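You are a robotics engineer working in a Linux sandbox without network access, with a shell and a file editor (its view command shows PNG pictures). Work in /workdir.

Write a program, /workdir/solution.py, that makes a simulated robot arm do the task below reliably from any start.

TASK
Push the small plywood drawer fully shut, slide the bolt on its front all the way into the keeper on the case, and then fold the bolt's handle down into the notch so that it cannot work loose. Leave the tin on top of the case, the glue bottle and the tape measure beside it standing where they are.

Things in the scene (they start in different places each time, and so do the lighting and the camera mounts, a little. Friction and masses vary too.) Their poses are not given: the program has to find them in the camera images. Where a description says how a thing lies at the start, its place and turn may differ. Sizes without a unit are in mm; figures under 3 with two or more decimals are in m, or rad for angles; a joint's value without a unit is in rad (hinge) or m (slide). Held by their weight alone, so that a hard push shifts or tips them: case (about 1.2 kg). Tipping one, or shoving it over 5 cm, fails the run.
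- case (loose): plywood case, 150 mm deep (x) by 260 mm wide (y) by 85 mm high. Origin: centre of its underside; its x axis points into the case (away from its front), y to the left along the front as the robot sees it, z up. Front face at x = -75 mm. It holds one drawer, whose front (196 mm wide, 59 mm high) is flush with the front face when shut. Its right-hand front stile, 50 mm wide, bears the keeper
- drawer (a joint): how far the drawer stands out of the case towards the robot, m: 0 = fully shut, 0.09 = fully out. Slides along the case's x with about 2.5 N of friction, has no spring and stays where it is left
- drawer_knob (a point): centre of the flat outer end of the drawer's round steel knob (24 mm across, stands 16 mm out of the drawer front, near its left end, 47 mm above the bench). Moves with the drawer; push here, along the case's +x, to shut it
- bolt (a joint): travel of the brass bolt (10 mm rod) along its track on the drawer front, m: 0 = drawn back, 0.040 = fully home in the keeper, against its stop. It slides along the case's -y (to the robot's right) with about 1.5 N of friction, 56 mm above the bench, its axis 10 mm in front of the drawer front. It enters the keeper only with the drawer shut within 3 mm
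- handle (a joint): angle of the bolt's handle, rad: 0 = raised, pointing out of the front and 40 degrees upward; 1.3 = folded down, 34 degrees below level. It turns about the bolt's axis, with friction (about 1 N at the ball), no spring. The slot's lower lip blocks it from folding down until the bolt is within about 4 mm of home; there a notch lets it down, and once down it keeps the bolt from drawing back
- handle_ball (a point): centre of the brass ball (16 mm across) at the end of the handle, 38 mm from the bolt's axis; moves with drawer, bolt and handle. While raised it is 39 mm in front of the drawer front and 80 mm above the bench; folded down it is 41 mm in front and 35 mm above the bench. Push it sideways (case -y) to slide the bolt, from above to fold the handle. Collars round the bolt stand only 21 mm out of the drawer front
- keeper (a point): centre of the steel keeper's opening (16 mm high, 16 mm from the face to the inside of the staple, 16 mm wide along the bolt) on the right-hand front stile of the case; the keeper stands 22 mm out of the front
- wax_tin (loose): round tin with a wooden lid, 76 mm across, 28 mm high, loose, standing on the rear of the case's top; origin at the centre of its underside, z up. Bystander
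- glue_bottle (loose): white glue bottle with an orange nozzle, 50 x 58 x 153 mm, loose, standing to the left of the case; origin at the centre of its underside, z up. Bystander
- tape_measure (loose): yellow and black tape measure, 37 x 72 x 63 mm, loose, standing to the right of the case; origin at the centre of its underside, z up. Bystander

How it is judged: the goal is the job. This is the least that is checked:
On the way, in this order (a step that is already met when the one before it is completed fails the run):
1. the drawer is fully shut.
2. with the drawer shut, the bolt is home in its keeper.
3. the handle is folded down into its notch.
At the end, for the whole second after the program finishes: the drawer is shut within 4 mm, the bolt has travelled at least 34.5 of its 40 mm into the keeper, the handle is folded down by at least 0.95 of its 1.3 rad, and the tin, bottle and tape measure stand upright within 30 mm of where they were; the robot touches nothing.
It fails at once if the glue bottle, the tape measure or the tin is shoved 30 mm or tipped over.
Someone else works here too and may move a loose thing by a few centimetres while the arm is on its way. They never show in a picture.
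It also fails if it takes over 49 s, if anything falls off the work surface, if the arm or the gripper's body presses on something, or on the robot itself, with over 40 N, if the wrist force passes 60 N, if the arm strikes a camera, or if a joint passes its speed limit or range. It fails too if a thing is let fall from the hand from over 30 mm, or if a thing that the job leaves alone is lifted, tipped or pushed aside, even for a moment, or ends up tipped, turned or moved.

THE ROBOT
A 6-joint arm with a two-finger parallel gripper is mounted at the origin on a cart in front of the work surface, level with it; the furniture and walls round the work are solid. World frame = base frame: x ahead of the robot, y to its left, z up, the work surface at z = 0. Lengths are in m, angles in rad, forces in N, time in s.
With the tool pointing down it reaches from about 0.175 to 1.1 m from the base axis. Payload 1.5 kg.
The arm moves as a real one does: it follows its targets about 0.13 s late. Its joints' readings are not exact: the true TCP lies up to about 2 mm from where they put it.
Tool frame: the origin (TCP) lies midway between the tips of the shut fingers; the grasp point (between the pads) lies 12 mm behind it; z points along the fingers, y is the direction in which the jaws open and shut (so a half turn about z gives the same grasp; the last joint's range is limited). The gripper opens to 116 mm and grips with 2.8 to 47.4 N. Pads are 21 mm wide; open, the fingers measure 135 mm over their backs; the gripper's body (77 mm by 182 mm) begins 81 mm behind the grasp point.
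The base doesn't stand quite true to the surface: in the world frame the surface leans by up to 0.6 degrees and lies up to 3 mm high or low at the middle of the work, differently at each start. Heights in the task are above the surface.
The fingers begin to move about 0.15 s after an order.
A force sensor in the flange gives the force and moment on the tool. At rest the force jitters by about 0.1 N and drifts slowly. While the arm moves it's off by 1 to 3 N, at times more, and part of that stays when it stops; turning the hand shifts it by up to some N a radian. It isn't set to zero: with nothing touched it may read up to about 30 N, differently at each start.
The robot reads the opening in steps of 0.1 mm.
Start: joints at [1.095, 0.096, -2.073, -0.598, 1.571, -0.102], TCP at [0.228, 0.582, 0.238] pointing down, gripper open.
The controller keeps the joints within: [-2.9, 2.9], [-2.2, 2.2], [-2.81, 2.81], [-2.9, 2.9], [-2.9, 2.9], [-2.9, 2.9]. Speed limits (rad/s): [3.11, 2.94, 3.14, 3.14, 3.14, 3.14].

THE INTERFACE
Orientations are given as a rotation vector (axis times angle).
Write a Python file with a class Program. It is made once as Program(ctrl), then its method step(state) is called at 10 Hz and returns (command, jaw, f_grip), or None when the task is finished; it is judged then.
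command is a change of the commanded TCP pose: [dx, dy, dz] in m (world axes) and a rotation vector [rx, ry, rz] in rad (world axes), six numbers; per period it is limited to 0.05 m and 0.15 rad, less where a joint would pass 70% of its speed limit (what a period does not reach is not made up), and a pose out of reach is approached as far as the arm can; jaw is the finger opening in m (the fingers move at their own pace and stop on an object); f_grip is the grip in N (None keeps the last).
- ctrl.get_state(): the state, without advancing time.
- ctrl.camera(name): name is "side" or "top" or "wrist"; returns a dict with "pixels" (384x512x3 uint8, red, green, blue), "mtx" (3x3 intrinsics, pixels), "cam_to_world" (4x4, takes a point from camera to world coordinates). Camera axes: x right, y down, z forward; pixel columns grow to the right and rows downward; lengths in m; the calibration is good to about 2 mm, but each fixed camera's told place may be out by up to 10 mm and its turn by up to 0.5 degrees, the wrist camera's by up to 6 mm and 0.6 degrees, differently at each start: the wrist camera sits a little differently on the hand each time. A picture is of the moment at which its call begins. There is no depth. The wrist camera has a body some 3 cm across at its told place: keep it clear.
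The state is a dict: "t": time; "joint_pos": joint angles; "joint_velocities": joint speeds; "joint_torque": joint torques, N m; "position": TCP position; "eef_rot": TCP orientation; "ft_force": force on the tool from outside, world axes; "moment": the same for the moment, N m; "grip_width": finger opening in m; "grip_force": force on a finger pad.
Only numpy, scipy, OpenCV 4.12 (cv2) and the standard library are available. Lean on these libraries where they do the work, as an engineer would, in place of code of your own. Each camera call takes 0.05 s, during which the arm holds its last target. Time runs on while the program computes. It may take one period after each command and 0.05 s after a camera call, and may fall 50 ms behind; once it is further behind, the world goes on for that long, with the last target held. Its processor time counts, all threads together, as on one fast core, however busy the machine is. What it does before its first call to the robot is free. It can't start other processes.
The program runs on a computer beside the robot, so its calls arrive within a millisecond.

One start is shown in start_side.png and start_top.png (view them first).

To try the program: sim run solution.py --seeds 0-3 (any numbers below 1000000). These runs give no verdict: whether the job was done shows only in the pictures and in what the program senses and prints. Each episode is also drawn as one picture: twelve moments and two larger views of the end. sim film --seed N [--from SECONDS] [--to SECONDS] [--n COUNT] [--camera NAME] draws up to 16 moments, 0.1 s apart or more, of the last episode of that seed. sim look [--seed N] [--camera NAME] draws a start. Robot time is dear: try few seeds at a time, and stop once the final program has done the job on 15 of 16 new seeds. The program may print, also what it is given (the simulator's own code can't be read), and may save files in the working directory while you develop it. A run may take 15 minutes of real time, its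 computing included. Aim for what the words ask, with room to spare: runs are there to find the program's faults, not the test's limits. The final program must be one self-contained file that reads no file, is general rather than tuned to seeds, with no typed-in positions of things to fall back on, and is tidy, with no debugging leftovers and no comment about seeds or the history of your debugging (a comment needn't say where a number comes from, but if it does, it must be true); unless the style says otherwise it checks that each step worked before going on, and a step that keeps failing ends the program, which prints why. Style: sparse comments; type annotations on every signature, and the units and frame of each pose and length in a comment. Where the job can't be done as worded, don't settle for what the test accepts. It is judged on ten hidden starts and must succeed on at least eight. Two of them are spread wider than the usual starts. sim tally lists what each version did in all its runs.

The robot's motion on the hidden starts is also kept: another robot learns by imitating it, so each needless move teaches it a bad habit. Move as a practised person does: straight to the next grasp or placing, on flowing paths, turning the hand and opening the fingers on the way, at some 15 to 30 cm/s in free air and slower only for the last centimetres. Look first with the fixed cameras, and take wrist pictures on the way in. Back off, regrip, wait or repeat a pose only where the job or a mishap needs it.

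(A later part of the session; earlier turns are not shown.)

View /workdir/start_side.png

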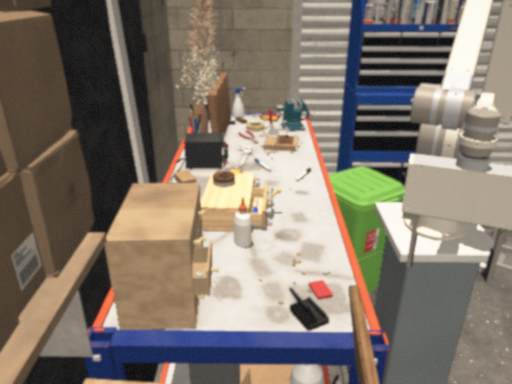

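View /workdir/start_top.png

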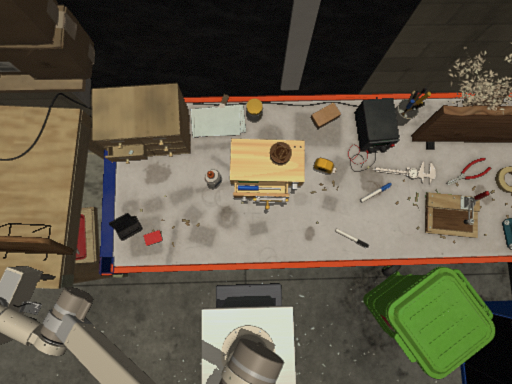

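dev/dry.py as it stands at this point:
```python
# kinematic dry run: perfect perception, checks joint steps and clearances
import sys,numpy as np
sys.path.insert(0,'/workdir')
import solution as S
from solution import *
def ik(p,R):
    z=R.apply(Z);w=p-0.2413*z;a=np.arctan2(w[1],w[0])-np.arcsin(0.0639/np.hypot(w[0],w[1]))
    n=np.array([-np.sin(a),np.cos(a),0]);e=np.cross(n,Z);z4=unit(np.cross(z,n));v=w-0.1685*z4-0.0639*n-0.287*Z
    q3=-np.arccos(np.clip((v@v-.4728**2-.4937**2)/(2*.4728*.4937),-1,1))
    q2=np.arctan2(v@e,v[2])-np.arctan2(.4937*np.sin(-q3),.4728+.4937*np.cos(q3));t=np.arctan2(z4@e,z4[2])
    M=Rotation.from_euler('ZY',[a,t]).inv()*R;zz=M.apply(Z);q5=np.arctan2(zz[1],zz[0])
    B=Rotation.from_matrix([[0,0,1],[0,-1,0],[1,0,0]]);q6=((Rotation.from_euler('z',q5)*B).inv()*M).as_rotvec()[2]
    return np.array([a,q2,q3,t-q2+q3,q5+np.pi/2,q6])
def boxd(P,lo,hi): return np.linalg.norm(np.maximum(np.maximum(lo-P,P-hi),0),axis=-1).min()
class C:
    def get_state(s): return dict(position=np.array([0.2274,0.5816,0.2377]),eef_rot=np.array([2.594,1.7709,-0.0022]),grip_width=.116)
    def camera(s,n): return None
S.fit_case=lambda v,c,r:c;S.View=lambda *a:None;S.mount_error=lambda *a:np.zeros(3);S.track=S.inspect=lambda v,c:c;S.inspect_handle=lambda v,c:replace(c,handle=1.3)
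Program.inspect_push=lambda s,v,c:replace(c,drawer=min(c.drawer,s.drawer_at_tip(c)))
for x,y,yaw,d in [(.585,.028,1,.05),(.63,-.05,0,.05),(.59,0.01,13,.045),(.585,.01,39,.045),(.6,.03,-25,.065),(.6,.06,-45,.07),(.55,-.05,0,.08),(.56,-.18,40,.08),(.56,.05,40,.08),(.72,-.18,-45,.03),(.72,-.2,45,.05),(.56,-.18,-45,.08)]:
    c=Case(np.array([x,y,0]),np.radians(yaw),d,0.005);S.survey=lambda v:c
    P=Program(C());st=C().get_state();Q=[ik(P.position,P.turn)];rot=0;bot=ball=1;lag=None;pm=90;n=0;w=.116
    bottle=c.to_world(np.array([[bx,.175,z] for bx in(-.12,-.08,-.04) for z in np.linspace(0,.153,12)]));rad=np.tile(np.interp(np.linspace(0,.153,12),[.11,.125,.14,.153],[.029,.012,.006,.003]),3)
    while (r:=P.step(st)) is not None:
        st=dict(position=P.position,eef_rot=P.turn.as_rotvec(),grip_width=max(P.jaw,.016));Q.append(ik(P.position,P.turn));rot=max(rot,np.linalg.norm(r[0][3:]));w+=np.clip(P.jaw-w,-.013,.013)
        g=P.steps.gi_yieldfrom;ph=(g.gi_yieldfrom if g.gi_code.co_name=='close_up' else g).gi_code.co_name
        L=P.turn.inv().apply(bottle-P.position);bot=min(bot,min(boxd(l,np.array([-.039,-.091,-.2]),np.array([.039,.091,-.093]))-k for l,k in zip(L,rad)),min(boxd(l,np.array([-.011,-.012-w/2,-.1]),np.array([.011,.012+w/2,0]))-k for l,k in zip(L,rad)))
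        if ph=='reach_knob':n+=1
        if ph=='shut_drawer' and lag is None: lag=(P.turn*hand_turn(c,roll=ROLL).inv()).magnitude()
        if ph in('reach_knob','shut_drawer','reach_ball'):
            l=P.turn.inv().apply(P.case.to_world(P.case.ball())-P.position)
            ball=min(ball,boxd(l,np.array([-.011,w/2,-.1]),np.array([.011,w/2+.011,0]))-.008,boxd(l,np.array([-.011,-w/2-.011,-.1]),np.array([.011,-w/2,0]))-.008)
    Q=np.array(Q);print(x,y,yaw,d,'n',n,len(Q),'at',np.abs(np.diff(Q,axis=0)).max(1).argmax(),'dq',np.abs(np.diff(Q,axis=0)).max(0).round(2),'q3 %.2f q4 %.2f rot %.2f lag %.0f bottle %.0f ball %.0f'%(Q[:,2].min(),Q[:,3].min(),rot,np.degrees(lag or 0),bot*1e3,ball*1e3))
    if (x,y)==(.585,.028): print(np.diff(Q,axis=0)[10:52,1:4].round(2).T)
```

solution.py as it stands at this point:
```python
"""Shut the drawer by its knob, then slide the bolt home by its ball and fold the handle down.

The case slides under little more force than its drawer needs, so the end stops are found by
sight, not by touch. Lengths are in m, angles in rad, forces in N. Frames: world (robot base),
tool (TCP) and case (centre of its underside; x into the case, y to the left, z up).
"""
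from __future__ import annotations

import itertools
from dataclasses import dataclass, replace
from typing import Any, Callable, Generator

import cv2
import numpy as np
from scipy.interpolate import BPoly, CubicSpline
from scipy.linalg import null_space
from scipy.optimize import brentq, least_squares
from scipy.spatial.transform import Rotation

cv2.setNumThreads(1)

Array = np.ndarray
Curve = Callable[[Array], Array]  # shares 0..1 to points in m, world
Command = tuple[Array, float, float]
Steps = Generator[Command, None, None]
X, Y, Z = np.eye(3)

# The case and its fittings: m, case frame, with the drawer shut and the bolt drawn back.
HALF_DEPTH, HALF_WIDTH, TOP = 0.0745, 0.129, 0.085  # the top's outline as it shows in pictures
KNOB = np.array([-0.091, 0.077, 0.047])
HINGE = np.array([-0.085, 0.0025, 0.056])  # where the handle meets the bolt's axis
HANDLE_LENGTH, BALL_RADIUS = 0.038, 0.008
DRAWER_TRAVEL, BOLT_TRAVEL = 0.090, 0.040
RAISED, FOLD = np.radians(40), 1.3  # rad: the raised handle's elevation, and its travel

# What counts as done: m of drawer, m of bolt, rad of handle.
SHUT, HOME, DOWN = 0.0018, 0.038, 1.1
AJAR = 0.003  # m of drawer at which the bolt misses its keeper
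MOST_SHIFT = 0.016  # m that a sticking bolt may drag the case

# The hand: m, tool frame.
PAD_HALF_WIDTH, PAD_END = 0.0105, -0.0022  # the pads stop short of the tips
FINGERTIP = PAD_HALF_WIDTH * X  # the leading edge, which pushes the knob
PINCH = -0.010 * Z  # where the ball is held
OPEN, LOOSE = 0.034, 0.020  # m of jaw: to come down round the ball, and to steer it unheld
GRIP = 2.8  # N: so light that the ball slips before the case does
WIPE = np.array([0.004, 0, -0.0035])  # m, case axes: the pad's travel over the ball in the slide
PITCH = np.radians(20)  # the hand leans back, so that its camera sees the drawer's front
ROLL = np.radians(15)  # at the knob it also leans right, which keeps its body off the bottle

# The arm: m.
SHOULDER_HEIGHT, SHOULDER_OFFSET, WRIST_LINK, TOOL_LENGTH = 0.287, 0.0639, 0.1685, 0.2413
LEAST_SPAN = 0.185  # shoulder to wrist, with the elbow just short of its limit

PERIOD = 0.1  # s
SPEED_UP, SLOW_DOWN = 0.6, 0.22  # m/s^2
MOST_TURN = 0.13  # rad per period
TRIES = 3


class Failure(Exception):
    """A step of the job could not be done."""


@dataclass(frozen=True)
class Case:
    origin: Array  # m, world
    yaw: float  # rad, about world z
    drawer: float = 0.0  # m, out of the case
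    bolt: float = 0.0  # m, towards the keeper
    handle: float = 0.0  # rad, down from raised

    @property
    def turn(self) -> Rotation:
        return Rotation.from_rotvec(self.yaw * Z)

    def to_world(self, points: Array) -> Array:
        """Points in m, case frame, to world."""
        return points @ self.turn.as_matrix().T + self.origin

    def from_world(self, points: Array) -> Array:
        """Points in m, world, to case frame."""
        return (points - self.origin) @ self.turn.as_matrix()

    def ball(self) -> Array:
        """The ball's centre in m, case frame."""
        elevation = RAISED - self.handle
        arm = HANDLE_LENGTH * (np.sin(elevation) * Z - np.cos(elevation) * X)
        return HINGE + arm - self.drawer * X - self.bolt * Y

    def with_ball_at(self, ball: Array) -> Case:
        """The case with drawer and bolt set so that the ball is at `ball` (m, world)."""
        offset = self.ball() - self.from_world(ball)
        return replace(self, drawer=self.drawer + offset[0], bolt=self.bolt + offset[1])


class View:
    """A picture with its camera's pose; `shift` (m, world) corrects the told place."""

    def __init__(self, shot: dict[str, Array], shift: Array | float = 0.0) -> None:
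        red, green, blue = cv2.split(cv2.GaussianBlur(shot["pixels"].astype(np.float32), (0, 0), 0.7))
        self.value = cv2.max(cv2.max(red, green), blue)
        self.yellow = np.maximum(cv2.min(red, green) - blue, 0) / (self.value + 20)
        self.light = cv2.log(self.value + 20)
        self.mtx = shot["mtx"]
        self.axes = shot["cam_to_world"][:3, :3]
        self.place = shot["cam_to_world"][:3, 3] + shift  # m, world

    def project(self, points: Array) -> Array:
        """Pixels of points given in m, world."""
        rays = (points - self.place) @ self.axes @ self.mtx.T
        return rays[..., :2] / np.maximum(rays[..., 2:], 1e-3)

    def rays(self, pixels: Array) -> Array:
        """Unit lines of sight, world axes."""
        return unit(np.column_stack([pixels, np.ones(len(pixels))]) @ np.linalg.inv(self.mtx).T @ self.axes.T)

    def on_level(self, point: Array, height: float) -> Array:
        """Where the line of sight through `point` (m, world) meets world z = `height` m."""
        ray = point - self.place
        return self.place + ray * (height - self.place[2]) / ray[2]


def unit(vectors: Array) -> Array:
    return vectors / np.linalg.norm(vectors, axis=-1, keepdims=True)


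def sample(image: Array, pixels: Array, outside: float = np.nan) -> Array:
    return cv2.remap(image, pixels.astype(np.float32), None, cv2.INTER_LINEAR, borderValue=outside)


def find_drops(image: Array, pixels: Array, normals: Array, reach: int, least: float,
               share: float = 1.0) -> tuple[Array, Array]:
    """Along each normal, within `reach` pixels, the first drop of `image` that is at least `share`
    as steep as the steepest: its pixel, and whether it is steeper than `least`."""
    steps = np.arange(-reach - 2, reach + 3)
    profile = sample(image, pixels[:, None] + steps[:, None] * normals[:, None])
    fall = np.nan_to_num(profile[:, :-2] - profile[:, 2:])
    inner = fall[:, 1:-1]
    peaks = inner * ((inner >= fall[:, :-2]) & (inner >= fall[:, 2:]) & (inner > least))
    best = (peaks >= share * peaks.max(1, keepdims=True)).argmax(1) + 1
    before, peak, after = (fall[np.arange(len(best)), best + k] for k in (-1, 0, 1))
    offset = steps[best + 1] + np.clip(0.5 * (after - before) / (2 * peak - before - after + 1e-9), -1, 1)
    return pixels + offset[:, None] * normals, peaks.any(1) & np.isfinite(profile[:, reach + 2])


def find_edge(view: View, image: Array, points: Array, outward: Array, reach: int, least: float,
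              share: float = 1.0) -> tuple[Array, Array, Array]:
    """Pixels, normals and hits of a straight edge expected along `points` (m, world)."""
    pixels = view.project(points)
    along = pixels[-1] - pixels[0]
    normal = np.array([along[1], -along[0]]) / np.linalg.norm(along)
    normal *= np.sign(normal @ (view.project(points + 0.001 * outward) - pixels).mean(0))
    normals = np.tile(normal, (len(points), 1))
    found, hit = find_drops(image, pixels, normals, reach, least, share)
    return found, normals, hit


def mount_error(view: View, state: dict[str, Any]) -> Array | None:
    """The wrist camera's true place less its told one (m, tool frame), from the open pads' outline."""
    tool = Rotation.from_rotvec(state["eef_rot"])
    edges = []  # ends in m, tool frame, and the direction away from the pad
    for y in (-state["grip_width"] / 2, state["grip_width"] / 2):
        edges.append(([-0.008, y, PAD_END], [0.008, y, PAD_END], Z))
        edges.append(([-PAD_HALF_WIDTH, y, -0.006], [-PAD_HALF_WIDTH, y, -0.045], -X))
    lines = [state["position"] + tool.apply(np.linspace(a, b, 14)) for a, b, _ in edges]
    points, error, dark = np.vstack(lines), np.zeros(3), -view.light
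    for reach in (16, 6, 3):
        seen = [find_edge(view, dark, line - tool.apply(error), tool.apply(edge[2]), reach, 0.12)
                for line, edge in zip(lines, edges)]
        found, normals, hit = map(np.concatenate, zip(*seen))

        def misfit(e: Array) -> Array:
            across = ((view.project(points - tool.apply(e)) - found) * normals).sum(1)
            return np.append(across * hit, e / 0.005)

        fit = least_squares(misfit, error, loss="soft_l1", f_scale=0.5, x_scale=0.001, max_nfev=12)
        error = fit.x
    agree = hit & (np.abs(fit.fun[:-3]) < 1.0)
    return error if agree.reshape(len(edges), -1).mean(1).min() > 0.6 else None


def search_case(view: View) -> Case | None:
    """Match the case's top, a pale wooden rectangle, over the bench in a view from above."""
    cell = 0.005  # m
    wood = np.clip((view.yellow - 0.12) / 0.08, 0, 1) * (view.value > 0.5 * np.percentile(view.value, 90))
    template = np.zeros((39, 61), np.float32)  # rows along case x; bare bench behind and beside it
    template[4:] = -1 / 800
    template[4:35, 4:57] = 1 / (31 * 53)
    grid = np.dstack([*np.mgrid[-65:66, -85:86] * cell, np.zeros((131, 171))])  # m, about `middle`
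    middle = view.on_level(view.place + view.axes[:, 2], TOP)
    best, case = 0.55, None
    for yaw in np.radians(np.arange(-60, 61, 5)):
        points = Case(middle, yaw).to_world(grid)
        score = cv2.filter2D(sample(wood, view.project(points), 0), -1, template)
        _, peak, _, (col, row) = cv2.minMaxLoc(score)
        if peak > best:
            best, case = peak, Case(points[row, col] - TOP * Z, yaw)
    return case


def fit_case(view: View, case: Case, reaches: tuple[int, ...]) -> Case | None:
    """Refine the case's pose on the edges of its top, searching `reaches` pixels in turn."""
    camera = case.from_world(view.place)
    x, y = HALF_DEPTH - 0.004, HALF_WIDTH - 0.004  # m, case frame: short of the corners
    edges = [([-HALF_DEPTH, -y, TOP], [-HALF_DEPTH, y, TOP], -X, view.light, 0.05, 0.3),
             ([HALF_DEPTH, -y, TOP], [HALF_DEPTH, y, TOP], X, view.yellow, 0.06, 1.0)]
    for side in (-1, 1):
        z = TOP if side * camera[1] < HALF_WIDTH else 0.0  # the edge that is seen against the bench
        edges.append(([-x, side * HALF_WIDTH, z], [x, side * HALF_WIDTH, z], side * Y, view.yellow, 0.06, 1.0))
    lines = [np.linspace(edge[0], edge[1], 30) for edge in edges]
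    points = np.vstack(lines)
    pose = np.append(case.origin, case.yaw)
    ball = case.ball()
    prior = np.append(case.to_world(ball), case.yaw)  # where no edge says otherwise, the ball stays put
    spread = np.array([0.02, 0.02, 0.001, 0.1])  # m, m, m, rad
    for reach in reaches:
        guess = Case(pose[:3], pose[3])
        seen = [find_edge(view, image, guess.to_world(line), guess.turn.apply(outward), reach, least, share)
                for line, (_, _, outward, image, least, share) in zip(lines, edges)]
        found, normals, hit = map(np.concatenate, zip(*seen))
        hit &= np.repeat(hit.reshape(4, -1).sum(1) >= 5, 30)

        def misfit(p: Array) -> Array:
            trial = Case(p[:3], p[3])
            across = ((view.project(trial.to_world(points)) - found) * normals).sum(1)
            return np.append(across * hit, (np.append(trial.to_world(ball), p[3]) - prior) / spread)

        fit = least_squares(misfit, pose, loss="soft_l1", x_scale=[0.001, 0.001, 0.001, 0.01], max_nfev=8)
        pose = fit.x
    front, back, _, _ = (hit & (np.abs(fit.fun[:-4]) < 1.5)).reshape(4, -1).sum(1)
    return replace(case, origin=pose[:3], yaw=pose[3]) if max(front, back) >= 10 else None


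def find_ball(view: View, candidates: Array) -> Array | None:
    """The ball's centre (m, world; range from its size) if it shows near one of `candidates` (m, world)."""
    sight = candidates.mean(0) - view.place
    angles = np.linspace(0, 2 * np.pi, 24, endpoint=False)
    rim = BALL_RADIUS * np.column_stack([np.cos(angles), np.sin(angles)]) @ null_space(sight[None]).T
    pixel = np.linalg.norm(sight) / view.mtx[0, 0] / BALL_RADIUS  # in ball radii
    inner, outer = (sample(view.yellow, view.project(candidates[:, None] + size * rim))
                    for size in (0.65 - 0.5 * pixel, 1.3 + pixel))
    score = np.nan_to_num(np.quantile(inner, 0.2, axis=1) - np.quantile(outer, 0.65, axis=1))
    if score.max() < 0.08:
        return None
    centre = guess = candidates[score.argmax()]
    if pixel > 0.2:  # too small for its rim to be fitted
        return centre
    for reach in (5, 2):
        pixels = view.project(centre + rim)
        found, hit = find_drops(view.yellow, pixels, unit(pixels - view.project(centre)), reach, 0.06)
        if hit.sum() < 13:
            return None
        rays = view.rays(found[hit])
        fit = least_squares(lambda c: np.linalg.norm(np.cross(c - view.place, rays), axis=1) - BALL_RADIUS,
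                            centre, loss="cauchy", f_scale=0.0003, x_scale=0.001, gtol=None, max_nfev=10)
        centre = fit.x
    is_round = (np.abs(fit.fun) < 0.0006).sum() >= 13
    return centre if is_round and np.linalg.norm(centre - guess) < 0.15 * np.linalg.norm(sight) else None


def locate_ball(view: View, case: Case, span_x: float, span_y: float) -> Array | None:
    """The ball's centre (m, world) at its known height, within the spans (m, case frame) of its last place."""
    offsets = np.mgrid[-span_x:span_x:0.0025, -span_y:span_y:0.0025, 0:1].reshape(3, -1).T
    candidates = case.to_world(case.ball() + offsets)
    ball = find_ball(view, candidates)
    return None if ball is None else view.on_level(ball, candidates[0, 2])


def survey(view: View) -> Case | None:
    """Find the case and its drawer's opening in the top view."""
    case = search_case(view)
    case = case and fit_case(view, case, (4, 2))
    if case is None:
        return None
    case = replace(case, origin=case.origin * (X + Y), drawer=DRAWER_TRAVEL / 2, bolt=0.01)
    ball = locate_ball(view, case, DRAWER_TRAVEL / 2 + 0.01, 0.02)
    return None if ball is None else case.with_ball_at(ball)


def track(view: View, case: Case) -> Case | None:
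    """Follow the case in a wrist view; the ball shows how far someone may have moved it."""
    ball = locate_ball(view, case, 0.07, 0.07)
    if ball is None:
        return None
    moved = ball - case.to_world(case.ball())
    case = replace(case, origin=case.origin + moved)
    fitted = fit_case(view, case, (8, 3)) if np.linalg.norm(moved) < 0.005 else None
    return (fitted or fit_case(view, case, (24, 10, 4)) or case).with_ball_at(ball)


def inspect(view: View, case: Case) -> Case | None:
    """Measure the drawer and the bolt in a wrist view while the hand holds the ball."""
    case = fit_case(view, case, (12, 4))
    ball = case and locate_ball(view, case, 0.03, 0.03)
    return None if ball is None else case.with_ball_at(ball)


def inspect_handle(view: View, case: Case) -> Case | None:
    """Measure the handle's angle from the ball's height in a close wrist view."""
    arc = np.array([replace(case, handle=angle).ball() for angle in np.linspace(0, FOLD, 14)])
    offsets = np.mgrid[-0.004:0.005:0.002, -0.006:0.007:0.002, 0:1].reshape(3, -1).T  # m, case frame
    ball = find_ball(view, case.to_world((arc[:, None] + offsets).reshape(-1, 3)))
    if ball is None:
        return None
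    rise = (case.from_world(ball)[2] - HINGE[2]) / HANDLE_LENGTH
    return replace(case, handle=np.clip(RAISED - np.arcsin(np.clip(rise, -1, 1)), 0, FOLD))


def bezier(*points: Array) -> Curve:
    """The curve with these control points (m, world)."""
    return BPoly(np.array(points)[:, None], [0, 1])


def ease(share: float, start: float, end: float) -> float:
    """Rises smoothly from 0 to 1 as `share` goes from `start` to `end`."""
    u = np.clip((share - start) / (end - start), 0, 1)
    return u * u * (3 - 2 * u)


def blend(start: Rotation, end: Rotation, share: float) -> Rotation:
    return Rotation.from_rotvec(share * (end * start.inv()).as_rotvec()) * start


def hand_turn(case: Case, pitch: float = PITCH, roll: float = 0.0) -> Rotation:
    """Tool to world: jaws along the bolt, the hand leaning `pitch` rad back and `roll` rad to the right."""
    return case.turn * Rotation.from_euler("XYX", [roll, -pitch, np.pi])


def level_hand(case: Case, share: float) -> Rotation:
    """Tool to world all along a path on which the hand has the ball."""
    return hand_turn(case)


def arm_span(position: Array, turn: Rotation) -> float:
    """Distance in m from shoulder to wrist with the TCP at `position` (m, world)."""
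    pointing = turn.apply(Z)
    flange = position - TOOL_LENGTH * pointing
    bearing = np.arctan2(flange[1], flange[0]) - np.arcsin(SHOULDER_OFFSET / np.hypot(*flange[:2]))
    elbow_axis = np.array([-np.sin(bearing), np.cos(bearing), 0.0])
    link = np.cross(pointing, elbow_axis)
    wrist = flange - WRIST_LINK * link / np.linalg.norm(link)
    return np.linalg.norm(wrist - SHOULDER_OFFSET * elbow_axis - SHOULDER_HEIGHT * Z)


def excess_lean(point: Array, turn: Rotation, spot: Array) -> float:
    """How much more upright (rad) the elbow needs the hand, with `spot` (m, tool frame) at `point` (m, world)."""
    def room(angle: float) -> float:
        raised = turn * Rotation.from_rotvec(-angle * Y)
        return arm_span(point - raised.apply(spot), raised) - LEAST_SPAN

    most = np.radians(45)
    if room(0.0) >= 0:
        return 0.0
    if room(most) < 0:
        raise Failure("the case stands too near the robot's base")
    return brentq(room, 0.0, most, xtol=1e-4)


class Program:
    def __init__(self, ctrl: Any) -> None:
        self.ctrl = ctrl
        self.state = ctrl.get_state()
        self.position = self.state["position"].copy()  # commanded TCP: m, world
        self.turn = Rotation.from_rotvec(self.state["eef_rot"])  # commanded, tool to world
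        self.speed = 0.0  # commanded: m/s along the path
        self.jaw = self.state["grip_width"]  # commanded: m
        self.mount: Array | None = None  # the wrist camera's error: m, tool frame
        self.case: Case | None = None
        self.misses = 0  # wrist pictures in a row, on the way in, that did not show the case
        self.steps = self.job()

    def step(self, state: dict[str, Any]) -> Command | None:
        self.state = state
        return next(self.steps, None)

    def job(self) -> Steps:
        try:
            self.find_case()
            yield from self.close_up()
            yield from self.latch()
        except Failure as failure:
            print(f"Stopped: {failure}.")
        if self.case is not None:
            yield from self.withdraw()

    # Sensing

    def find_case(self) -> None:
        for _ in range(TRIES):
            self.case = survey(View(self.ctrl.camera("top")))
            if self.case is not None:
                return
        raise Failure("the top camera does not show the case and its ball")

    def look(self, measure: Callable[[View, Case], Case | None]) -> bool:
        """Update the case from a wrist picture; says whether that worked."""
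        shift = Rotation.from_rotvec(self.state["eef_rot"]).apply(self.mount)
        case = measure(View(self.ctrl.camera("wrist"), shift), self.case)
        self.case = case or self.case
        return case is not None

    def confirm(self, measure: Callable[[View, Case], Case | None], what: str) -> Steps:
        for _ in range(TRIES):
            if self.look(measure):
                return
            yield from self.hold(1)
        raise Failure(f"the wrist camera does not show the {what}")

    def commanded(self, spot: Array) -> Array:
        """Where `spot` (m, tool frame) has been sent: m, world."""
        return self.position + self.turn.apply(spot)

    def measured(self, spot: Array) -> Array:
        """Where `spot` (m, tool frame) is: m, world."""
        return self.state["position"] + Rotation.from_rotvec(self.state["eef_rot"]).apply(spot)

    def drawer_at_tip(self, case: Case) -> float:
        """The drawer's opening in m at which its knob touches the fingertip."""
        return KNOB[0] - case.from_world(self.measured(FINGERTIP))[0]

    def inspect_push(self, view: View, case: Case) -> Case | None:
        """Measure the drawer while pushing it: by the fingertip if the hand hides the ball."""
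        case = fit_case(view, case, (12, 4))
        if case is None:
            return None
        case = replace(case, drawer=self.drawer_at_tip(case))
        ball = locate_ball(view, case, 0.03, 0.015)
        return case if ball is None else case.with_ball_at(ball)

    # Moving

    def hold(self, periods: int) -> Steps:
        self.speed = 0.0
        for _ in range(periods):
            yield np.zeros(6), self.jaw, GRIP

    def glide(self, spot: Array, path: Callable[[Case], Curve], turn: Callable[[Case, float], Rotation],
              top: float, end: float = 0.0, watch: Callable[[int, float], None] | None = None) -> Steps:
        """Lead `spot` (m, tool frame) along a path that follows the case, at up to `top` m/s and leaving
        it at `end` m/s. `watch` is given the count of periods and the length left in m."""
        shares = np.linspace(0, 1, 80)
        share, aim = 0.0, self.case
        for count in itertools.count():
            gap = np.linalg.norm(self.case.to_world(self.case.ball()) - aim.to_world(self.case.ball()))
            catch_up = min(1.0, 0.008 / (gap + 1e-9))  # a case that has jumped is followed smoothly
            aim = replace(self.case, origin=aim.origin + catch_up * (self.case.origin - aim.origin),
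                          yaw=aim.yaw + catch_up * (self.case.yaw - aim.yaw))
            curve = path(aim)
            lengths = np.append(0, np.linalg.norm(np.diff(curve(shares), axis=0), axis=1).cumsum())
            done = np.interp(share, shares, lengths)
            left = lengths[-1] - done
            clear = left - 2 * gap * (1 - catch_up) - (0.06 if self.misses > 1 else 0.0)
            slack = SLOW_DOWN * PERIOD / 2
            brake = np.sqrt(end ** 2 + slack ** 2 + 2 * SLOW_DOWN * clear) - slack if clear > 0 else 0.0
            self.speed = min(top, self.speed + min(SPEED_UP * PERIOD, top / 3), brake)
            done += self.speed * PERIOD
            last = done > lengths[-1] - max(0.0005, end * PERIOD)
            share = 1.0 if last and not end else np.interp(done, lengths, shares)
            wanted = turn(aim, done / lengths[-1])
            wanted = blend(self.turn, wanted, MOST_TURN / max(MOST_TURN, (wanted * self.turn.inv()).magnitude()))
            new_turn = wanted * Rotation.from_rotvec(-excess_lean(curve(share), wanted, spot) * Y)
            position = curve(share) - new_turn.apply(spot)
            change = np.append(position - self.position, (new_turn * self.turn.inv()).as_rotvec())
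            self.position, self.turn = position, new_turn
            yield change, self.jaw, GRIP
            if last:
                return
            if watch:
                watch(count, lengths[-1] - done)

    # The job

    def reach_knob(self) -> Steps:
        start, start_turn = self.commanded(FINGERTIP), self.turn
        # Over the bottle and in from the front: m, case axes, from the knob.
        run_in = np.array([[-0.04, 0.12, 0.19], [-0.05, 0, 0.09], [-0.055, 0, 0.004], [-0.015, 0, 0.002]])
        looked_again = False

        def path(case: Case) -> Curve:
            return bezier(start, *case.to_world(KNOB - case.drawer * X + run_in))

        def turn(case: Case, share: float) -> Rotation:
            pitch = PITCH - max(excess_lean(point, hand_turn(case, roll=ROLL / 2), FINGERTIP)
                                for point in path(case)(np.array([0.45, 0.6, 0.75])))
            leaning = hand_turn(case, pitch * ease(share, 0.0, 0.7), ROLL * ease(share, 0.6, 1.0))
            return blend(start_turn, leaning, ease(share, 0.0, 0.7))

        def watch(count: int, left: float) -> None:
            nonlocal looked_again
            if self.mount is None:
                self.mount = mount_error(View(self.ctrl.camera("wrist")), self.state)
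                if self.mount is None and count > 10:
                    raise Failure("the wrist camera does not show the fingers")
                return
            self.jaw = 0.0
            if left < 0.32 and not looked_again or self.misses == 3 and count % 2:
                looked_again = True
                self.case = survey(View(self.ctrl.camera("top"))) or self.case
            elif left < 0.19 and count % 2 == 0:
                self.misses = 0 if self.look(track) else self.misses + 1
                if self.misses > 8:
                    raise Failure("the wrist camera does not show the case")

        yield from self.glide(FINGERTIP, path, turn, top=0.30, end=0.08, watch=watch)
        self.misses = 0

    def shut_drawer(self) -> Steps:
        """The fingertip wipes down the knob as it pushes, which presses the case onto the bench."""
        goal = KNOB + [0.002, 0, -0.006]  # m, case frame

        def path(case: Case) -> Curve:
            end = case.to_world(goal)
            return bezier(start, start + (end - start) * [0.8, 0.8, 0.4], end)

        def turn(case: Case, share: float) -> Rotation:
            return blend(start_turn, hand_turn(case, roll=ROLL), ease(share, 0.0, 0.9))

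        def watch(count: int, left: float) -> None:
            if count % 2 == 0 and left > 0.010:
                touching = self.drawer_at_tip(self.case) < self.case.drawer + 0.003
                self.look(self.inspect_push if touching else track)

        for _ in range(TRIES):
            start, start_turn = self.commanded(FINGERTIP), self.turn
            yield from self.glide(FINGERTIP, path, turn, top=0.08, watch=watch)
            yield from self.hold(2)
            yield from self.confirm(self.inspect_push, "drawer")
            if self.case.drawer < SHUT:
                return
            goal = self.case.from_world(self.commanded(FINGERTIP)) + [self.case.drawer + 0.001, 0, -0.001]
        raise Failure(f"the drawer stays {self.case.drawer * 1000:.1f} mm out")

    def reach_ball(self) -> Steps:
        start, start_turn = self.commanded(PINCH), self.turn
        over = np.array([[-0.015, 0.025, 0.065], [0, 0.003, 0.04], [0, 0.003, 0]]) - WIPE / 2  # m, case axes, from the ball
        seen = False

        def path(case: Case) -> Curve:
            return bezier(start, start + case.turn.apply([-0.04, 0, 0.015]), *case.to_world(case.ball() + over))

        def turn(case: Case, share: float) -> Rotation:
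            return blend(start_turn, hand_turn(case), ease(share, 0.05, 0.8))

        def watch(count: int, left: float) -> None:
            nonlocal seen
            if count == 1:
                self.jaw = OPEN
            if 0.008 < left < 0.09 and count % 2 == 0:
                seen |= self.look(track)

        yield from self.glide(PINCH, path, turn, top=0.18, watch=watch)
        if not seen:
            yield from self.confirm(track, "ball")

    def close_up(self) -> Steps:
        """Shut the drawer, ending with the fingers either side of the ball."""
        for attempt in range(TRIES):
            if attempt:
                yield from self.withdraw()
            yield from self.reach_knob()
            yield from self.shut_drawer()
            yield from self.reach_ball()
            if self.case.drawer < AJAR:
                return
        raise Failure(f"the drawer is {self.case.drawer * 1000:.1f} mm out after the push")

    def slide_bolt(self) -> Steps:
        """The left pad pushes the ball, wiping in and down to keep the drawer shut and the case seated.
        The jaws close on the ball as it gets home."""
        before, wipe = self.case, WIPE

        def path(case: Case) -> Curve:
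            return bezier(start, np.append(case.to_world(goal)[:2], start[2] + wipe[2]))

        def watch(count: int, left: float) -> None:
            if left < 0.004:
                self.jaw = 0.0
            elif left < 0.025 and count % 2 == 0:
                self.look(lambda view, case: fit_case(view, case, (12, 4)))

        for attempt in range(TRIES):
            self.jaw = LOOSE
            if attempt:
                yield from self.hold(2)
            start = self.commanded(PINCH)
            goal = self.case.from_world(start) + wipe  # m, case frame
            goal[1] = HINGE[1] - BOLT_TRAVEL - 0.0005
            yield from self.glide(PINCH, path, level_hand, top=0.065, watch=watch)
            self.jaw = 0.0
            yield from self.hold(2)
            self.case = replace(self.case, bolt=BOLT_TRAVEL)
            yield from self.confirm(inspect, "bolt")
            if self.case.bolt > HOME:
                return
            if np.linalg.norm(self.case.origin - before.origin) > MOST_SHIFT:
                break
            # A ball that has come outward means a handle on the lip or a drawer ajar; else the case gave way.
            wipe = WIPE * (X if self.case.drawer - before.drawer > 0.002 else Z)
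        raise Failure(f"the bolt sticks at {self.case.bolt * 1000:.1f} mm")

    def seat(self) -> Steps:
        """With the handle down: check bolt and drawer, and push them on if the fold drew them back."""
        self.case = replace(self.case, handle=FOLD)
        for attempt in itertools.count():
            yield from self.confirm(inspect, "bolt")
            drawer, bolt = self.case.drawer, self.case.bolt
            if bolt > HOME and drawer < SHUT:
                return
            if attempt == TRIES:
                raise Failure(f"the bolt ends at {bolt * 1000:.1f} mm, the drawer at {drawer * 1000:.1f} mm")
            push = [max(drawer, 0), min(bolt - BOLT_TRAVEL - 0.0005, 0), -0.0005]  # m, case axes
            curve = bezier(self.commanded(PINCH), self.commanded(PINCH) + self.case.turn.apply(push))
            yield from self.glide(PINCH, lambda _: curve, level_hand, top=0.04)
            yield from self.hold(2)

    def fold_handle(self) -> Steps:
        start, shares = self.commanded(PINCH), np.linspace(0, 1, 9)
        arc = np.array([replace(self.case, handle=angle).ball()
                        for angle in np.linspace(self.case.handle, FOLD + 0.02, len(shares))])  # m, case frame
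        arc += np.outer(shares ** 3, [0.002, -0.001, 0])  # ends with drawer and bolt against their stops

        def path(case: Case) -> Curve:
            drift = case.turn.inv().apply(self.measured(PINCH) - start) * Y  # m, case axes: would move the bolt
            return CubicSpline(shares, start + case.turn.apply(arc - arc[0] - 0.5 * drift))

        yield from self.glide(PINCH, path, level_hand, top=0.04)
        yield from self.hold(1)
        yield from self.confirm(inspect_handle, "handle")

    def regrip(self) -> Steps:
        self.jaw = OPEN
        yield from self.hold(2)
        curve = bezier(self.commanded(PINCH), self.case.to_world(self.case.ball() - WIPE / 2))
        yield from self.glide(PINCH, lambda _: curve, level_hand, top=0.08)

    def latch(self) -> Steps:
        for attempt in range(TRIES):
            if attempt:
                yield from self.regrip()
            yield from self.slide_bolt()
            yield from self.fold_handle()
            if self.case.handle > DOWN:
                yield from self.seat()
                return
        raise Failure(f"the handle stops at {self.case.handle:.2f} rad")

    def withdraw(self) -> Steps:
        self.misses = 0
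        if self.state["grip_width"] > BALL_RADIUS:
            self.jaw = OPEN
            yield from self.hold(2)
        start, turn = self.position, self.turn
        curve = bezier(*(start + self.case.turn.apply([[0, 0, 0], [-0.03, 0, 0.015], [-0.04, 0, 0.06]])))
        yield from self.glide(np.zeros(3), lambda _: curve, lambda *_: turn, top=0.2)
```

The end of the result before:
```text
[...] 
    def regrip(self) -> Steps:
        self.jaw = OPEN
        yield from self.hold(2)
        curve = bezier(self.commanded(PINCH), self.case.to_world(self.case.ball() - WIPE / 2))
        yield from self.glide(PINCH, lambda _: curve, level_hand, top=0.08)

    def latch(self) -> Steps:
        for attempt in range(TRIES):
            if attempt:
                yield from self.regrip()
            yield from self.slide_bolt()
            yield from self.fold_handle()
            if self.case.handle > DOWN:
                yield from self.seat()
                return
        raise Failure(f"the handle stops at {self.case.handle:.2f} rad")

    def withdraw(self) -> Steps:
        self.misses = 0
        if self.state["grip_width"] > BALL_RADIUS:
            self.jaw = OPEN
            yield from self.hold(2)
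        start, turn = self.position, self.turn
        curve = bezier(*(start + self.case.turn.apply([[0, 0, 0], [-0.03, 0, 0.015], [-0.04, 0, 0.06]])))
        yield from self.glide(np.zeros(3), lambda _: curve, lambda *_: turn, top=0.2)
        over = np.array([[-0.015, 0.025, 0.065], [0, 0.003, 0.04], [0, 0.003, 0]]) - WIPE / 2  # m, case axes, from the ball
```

```bash
cd /workdir; python3 - <<'E'
s=open('solution.py').read()
def rep(a,b,n=1):
    global s
    assert s.count(a)==n,(a,s.count(a))
    s=s.replace(a,b)
rep("# N: so light that the ball slips before the case does","# N: the lightest, so that the ball can turn between the pads")
rep("""# What counts as done: m of drawer, m of bolt, rad of handle.
SHUT, HOME, DOWN = 0.0018, 0.038, 1.1
""","""# What counts as done, allowing for the camera's error.
SHUT, LATCHED = 0.0013, 0.0018  # m of drawer: under the push, and hanging on the bolt
HOME, DOWN = 0.038, 1.1  # m of bolt, rad of handle
""")
rep("bolt > HOME and drawer < SHUT","bolt > HOME and drawer < LATCHED")
rep("import itertools\n","import itertools\nfrom contextlib import suppress\n")
rep("""        if self.case is not None:
            yield from self.withdraw()
""","""        if self.case is not None:
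            with suppress(Failure):
                yield from self.withdraw()
""")
rep('''def level_hand(case: Case, share: float) -> Rotation:
    """Tool to world all along a path on which the hand has the ball."""
    return hand_turn(case)


''','')
rep('''    def glide(self, spot: Array, path: Callable[[Case], Curve], turn: Callable[[Case, float], Rotation],
              top: float, end: float = 0.0, watch: Callable[[int, float], None] | None = None) -> Steps:
        """Lead `spot` (m, tool frame) along a path that follows the case, at up to `top` m/s and leaving
        it at `end` m/s. `watch` is given the count of periods and the length left in m."""
''','''    def glide(self, spot: Array, path: Callable[[Case], Curve], top: float, end: float = 0.0,
              turn: Callable[[Case, float], Rotation] | None = None,
              watch: Callable[[int, float], None] | None = None) -> Steps:
        """Lead `spot` (m, tool frame) along a path that follows the case, at up to `top` m/s and leaving
        it at `end` m/s. `turn` gives tool to world for a share of the way; by default the hand is square
        to the case. `watch` is given the count of periods and the length left in m."""
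''')
rep("wanted = turn(aim, done / lengths[-1])","wanted = turn(aim, done / lengths[-1]) if turn else hand_turn(aim)")
rep("""    # The job
""",'''    def shift(self, *offsets: Array, top: float) -> Steps:
        """Move the hand as it is along the curve with these control points (m, case axes, from where it is)."""
        start, start_turn = self.commanded(PINCH), self.turn

        def path(case: Case) -> Curve:
            return bezier(start, *(start + case.turn.apply(np.array(offsets))))

        def turn(case: Case, share: float) -> Rotation:
            return start_turn

        yield from self.glide(PINCH, path, top, turn=turn)

    # The job
''')
rep("path, turn, top=0.30, end=0.08, watch=watch)","path, top=0.30, end=0.08, turn=turn, watch=watch)")
rep("path, turn, top=0.08, watch=watch)","path, top=0.08, turn=turn, watch=watch)")
rep("path, turn, top=0.18, watch=watch)","path, top=0.18, turn=turn, watch=watch)")
rep("path, level_hand, top=","path, top=",2)
rep("""            push = [max(drawer, 0), min(bolt - BOLT_TRAVEL - 0.0005, 0), -0.0005]  # m, case axes
            curve = bezier(self.commanded(PINCH), self.commanded(PINCH) + self.case.turn.apply(push))
            yield from self.glide(PINCH, lambda _: curve, level_hand, top=0.04)
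""","""            push = np.array([max(drawer, 0), min(bolt - BOLT_TRAVEL - 0.0005, 0), -0.0005])  # m, case axes
            yield from self.shift(push, top=0.04)
""")
rep("""        curve = bezier(self.commanded(PINCH), self.case.to_world(self.case.ball() - WIPE / 2))
        yield from self.glide(PINCH, lambda _: curve, level_hand, top=0.08)
""","""        yield from self.shift(self.case.ball() - WIPE / 2 - self.case.from_world(self.commanded(PINCH)), top=0.08)
""")
a=s.index("        start, turn = self.position, self.turn\n")
s=s[:a]+"        yield from self.shift(-0.03 * X + 0.015 * Z, -0.04 * X + 0.06 * Z, top=0.2)\n"
rep("self.look(lambda view, case: fit_case(view, case, (12, 4)))","self.look(fit_case)")
rep("reaches: tuple[int, ...]) -> Case","reaches: tuple[int, ...] = (12, 4)) -> Case")
rep("fit_case(view, case, (12, 4))","fit_case(view, case)",2)
rep("""        fit = least_squares(lambda c: np.linalg.norm(np.cross(c - view.place, rays), axis=1) - BALL_RADIUS,
                            centre, loss="cauchy", f_scale=0.0003, x_scale=0.001, gtol=None, max_nfev=10)
""","""
        def misfit(c: Array) -> Array:
            return np.linalg.norm(np.cross(c - view.place, rays), axis=1) - BALL_RADIUS

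        fit = least_squares(misfit, centre, loss="cauchy", f_scale=0.0003, x_scale=0.001, gtol=None, max_nfev=10)
""")
rep("""        over = np.array([[-0.015, 0.025, 0.065], [0, 0.003, 0.04], [0, 0.003, 0]]) - WIPE / 2  # m, case axes, from the ball
""","""        # Over the ball and straight down round it: m, case axes, from the ball.
        over = np.array([[-0.015, 0.025, 0.065], [0, 0.003, 0.04], [0, 0.003, 0]]) - WIPE / 2
""")
rep("if left < 0.32 and not looked_again or self.misses == 3 and count % 2:","if (left < 0.32 and not looked_again) or (self.misses == 3 and count % 2):")
rep("""            clear = left - 2 * gap""","""            # Hold back from a case that has jumped or is out of sight.
            clear = left - 2 * gap""")
open('solution.py','w').write(s)
E
grep -n lambda solution.py; awk 'length>120' solution.py; sed -i 's/S.fit_case=lambda v,c,r:c/S.fit_case=lambda v,c:c/' dev/dry.py; python3 dev/dry.py | grep dq | head -3; sim run solution.py --seeds 100-115 | grep -v drawn; sim tally | tail -2; ls pics | tail -20
```

```text
0.585 0.028 1 0.05 n 25 88 at 22 dq [0.09 0.1  0.05 0.11 0.06 0.08] q3 -2.76 q4 -1.95 rot 0.13 lag 9 bottle 20 ball 6
0.63 -0.05 0 0.05 n 28 90 at 18 dq [0.1  0.09 0.05 0.08 0.07 0.08] q3 -2.76 q4 -1.83 rot 0.12 lag 1 bottle 20 ball 6
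0.59 0.01 13 0.045 n 27 89 at 17 dq [0.1  0.08 0.05 0.09 0.06 0.1 ] q3 -2.75 q4 -1.85 rot 0.10 lag 11 bottle 20 ball 6
seed 100: ran (11.15 s)
  peaks (forces smoothed over 0.04 s; joint_speed as a share of its limit): {'wrist_N': 6.4, 'joint_speed': 0.42}
seed 101: ran (11.4 s)
  peaks (forces smoothed over 0.04 s; joint_speed as a share of its limit): {'wrist_N': 4.79, 'joint_speed': 0.33}
seed 102: ran (11.4 s)
  peaks (forces smoothed over 0.04 s; joint_speed as a share of its limit): {'wrist_N': 8.12, 'joint_speed': 0.34}
seed 103: ran (11.4 s)
  peaks (forces smoothed over 0.04 s; joint_speed as a share of its limit): {'wrist_N': 6.15, 'joint_speed': 0.34}
seed 104: ran (11.2 s)
  peaks (forces smoothed over 0.04 s; joint_speed as a share of its limit): {'wrist_N': 7.05, 'joint_speed': 0.28}
seed 105: ran (11.05 s)
  peaks (forces smoothed over 0.04 s; joint_speed as a share of its limit): {'wrist_N': 8.3, 'joint_speed': 0.36}
seed 106: ran (11.4 s)
  peaks (forces smoothed over 0.04 s; joint_speed as a share of its limit): {'wrist_N': 6.31, 'joint_speed': 0.31}
seed 107: ran (11.0 s)
  peaks (forces smoothed over 0.04 s; joint_speed as a share of its limit): {'wrist_N': 6.79, 'joint_speed': 0.31}
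seed 108: ran (10.75 s)
  peaks (forces smoothed over 0.04 s; joint_speed as a share of its limit): {'wrist_N': 7.9, 'joint_speed': 0.36}
seed 109: ran (11.5 s)
  peaks (forces smoothed over 0.04 s; joint_speed as a share of its limit): {'wrist_N': 6.88, 'joint_speed': 0.32}
seed 110: ran (11.2 s)
  peaks (forces smoothed over 0.04 s; joint_speed as a share of its limit): {'wrist_N': 6.05, 'joint_speed': 0.4}
seed 111: ran (11.65 s)
  peaks (forces smoothed over 0.04 s; joint_speed as a share of its limit): {'wrist_N': 4.84, 'joint_speed': 0.29}
seed 112: ran (10.65 s)
  peaks (forces smoothed over 0.04 s; joint_speed as a share of its limit): {'wrist_N': 5.87, 'joint_speed': 0.38}
seed 113: ran (11.3 s)
  peaks (forces smoothed over 0.04 s; joint_speed as a share of its limit): {'wrist_N': 8.75, 'joint_speed': 0.33}
seed 114: ran (11.5 s)
  peaks (forces smoothed over 0.04 s; joint_speed as a share of its limit): {'wrist_N': 5.71, 'joint_speed': 0.33}
seed 115: ran (10.85 s)
  peaks (forces smoothed over 0.04 s; joint_speed as a share of its limit): {'wrist_N': 7.09, 'joint_speed': 0.39}
16 run
version 14, dev/try.py: 1 runs, on seeds 28; peak wrist force 5 N, highest fall 0 mm, largest shift of a thing to be left alone 6 mm
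version 15, solution.py as it stands: 16 runs, on seeds 100-115; peak wrist force 9 N, highest fall 0 mm, largest shift of a thing to be left alone 5 mm
film_65_6.png
film_65_9.png
film_66_24.png
film_67_28.png
film_83_100.png
film_83_101.png
film_83_102.png
film_83_103.png
film_83_104.png
film_83_105.png
film_83_106.png
film_83_107.png
film_83_108.png
film_83_109.png
film_83_110.png
film_83_111.png
film_83_112.png
film_83_113.png
film_83_114.png
film_83_115.png
```

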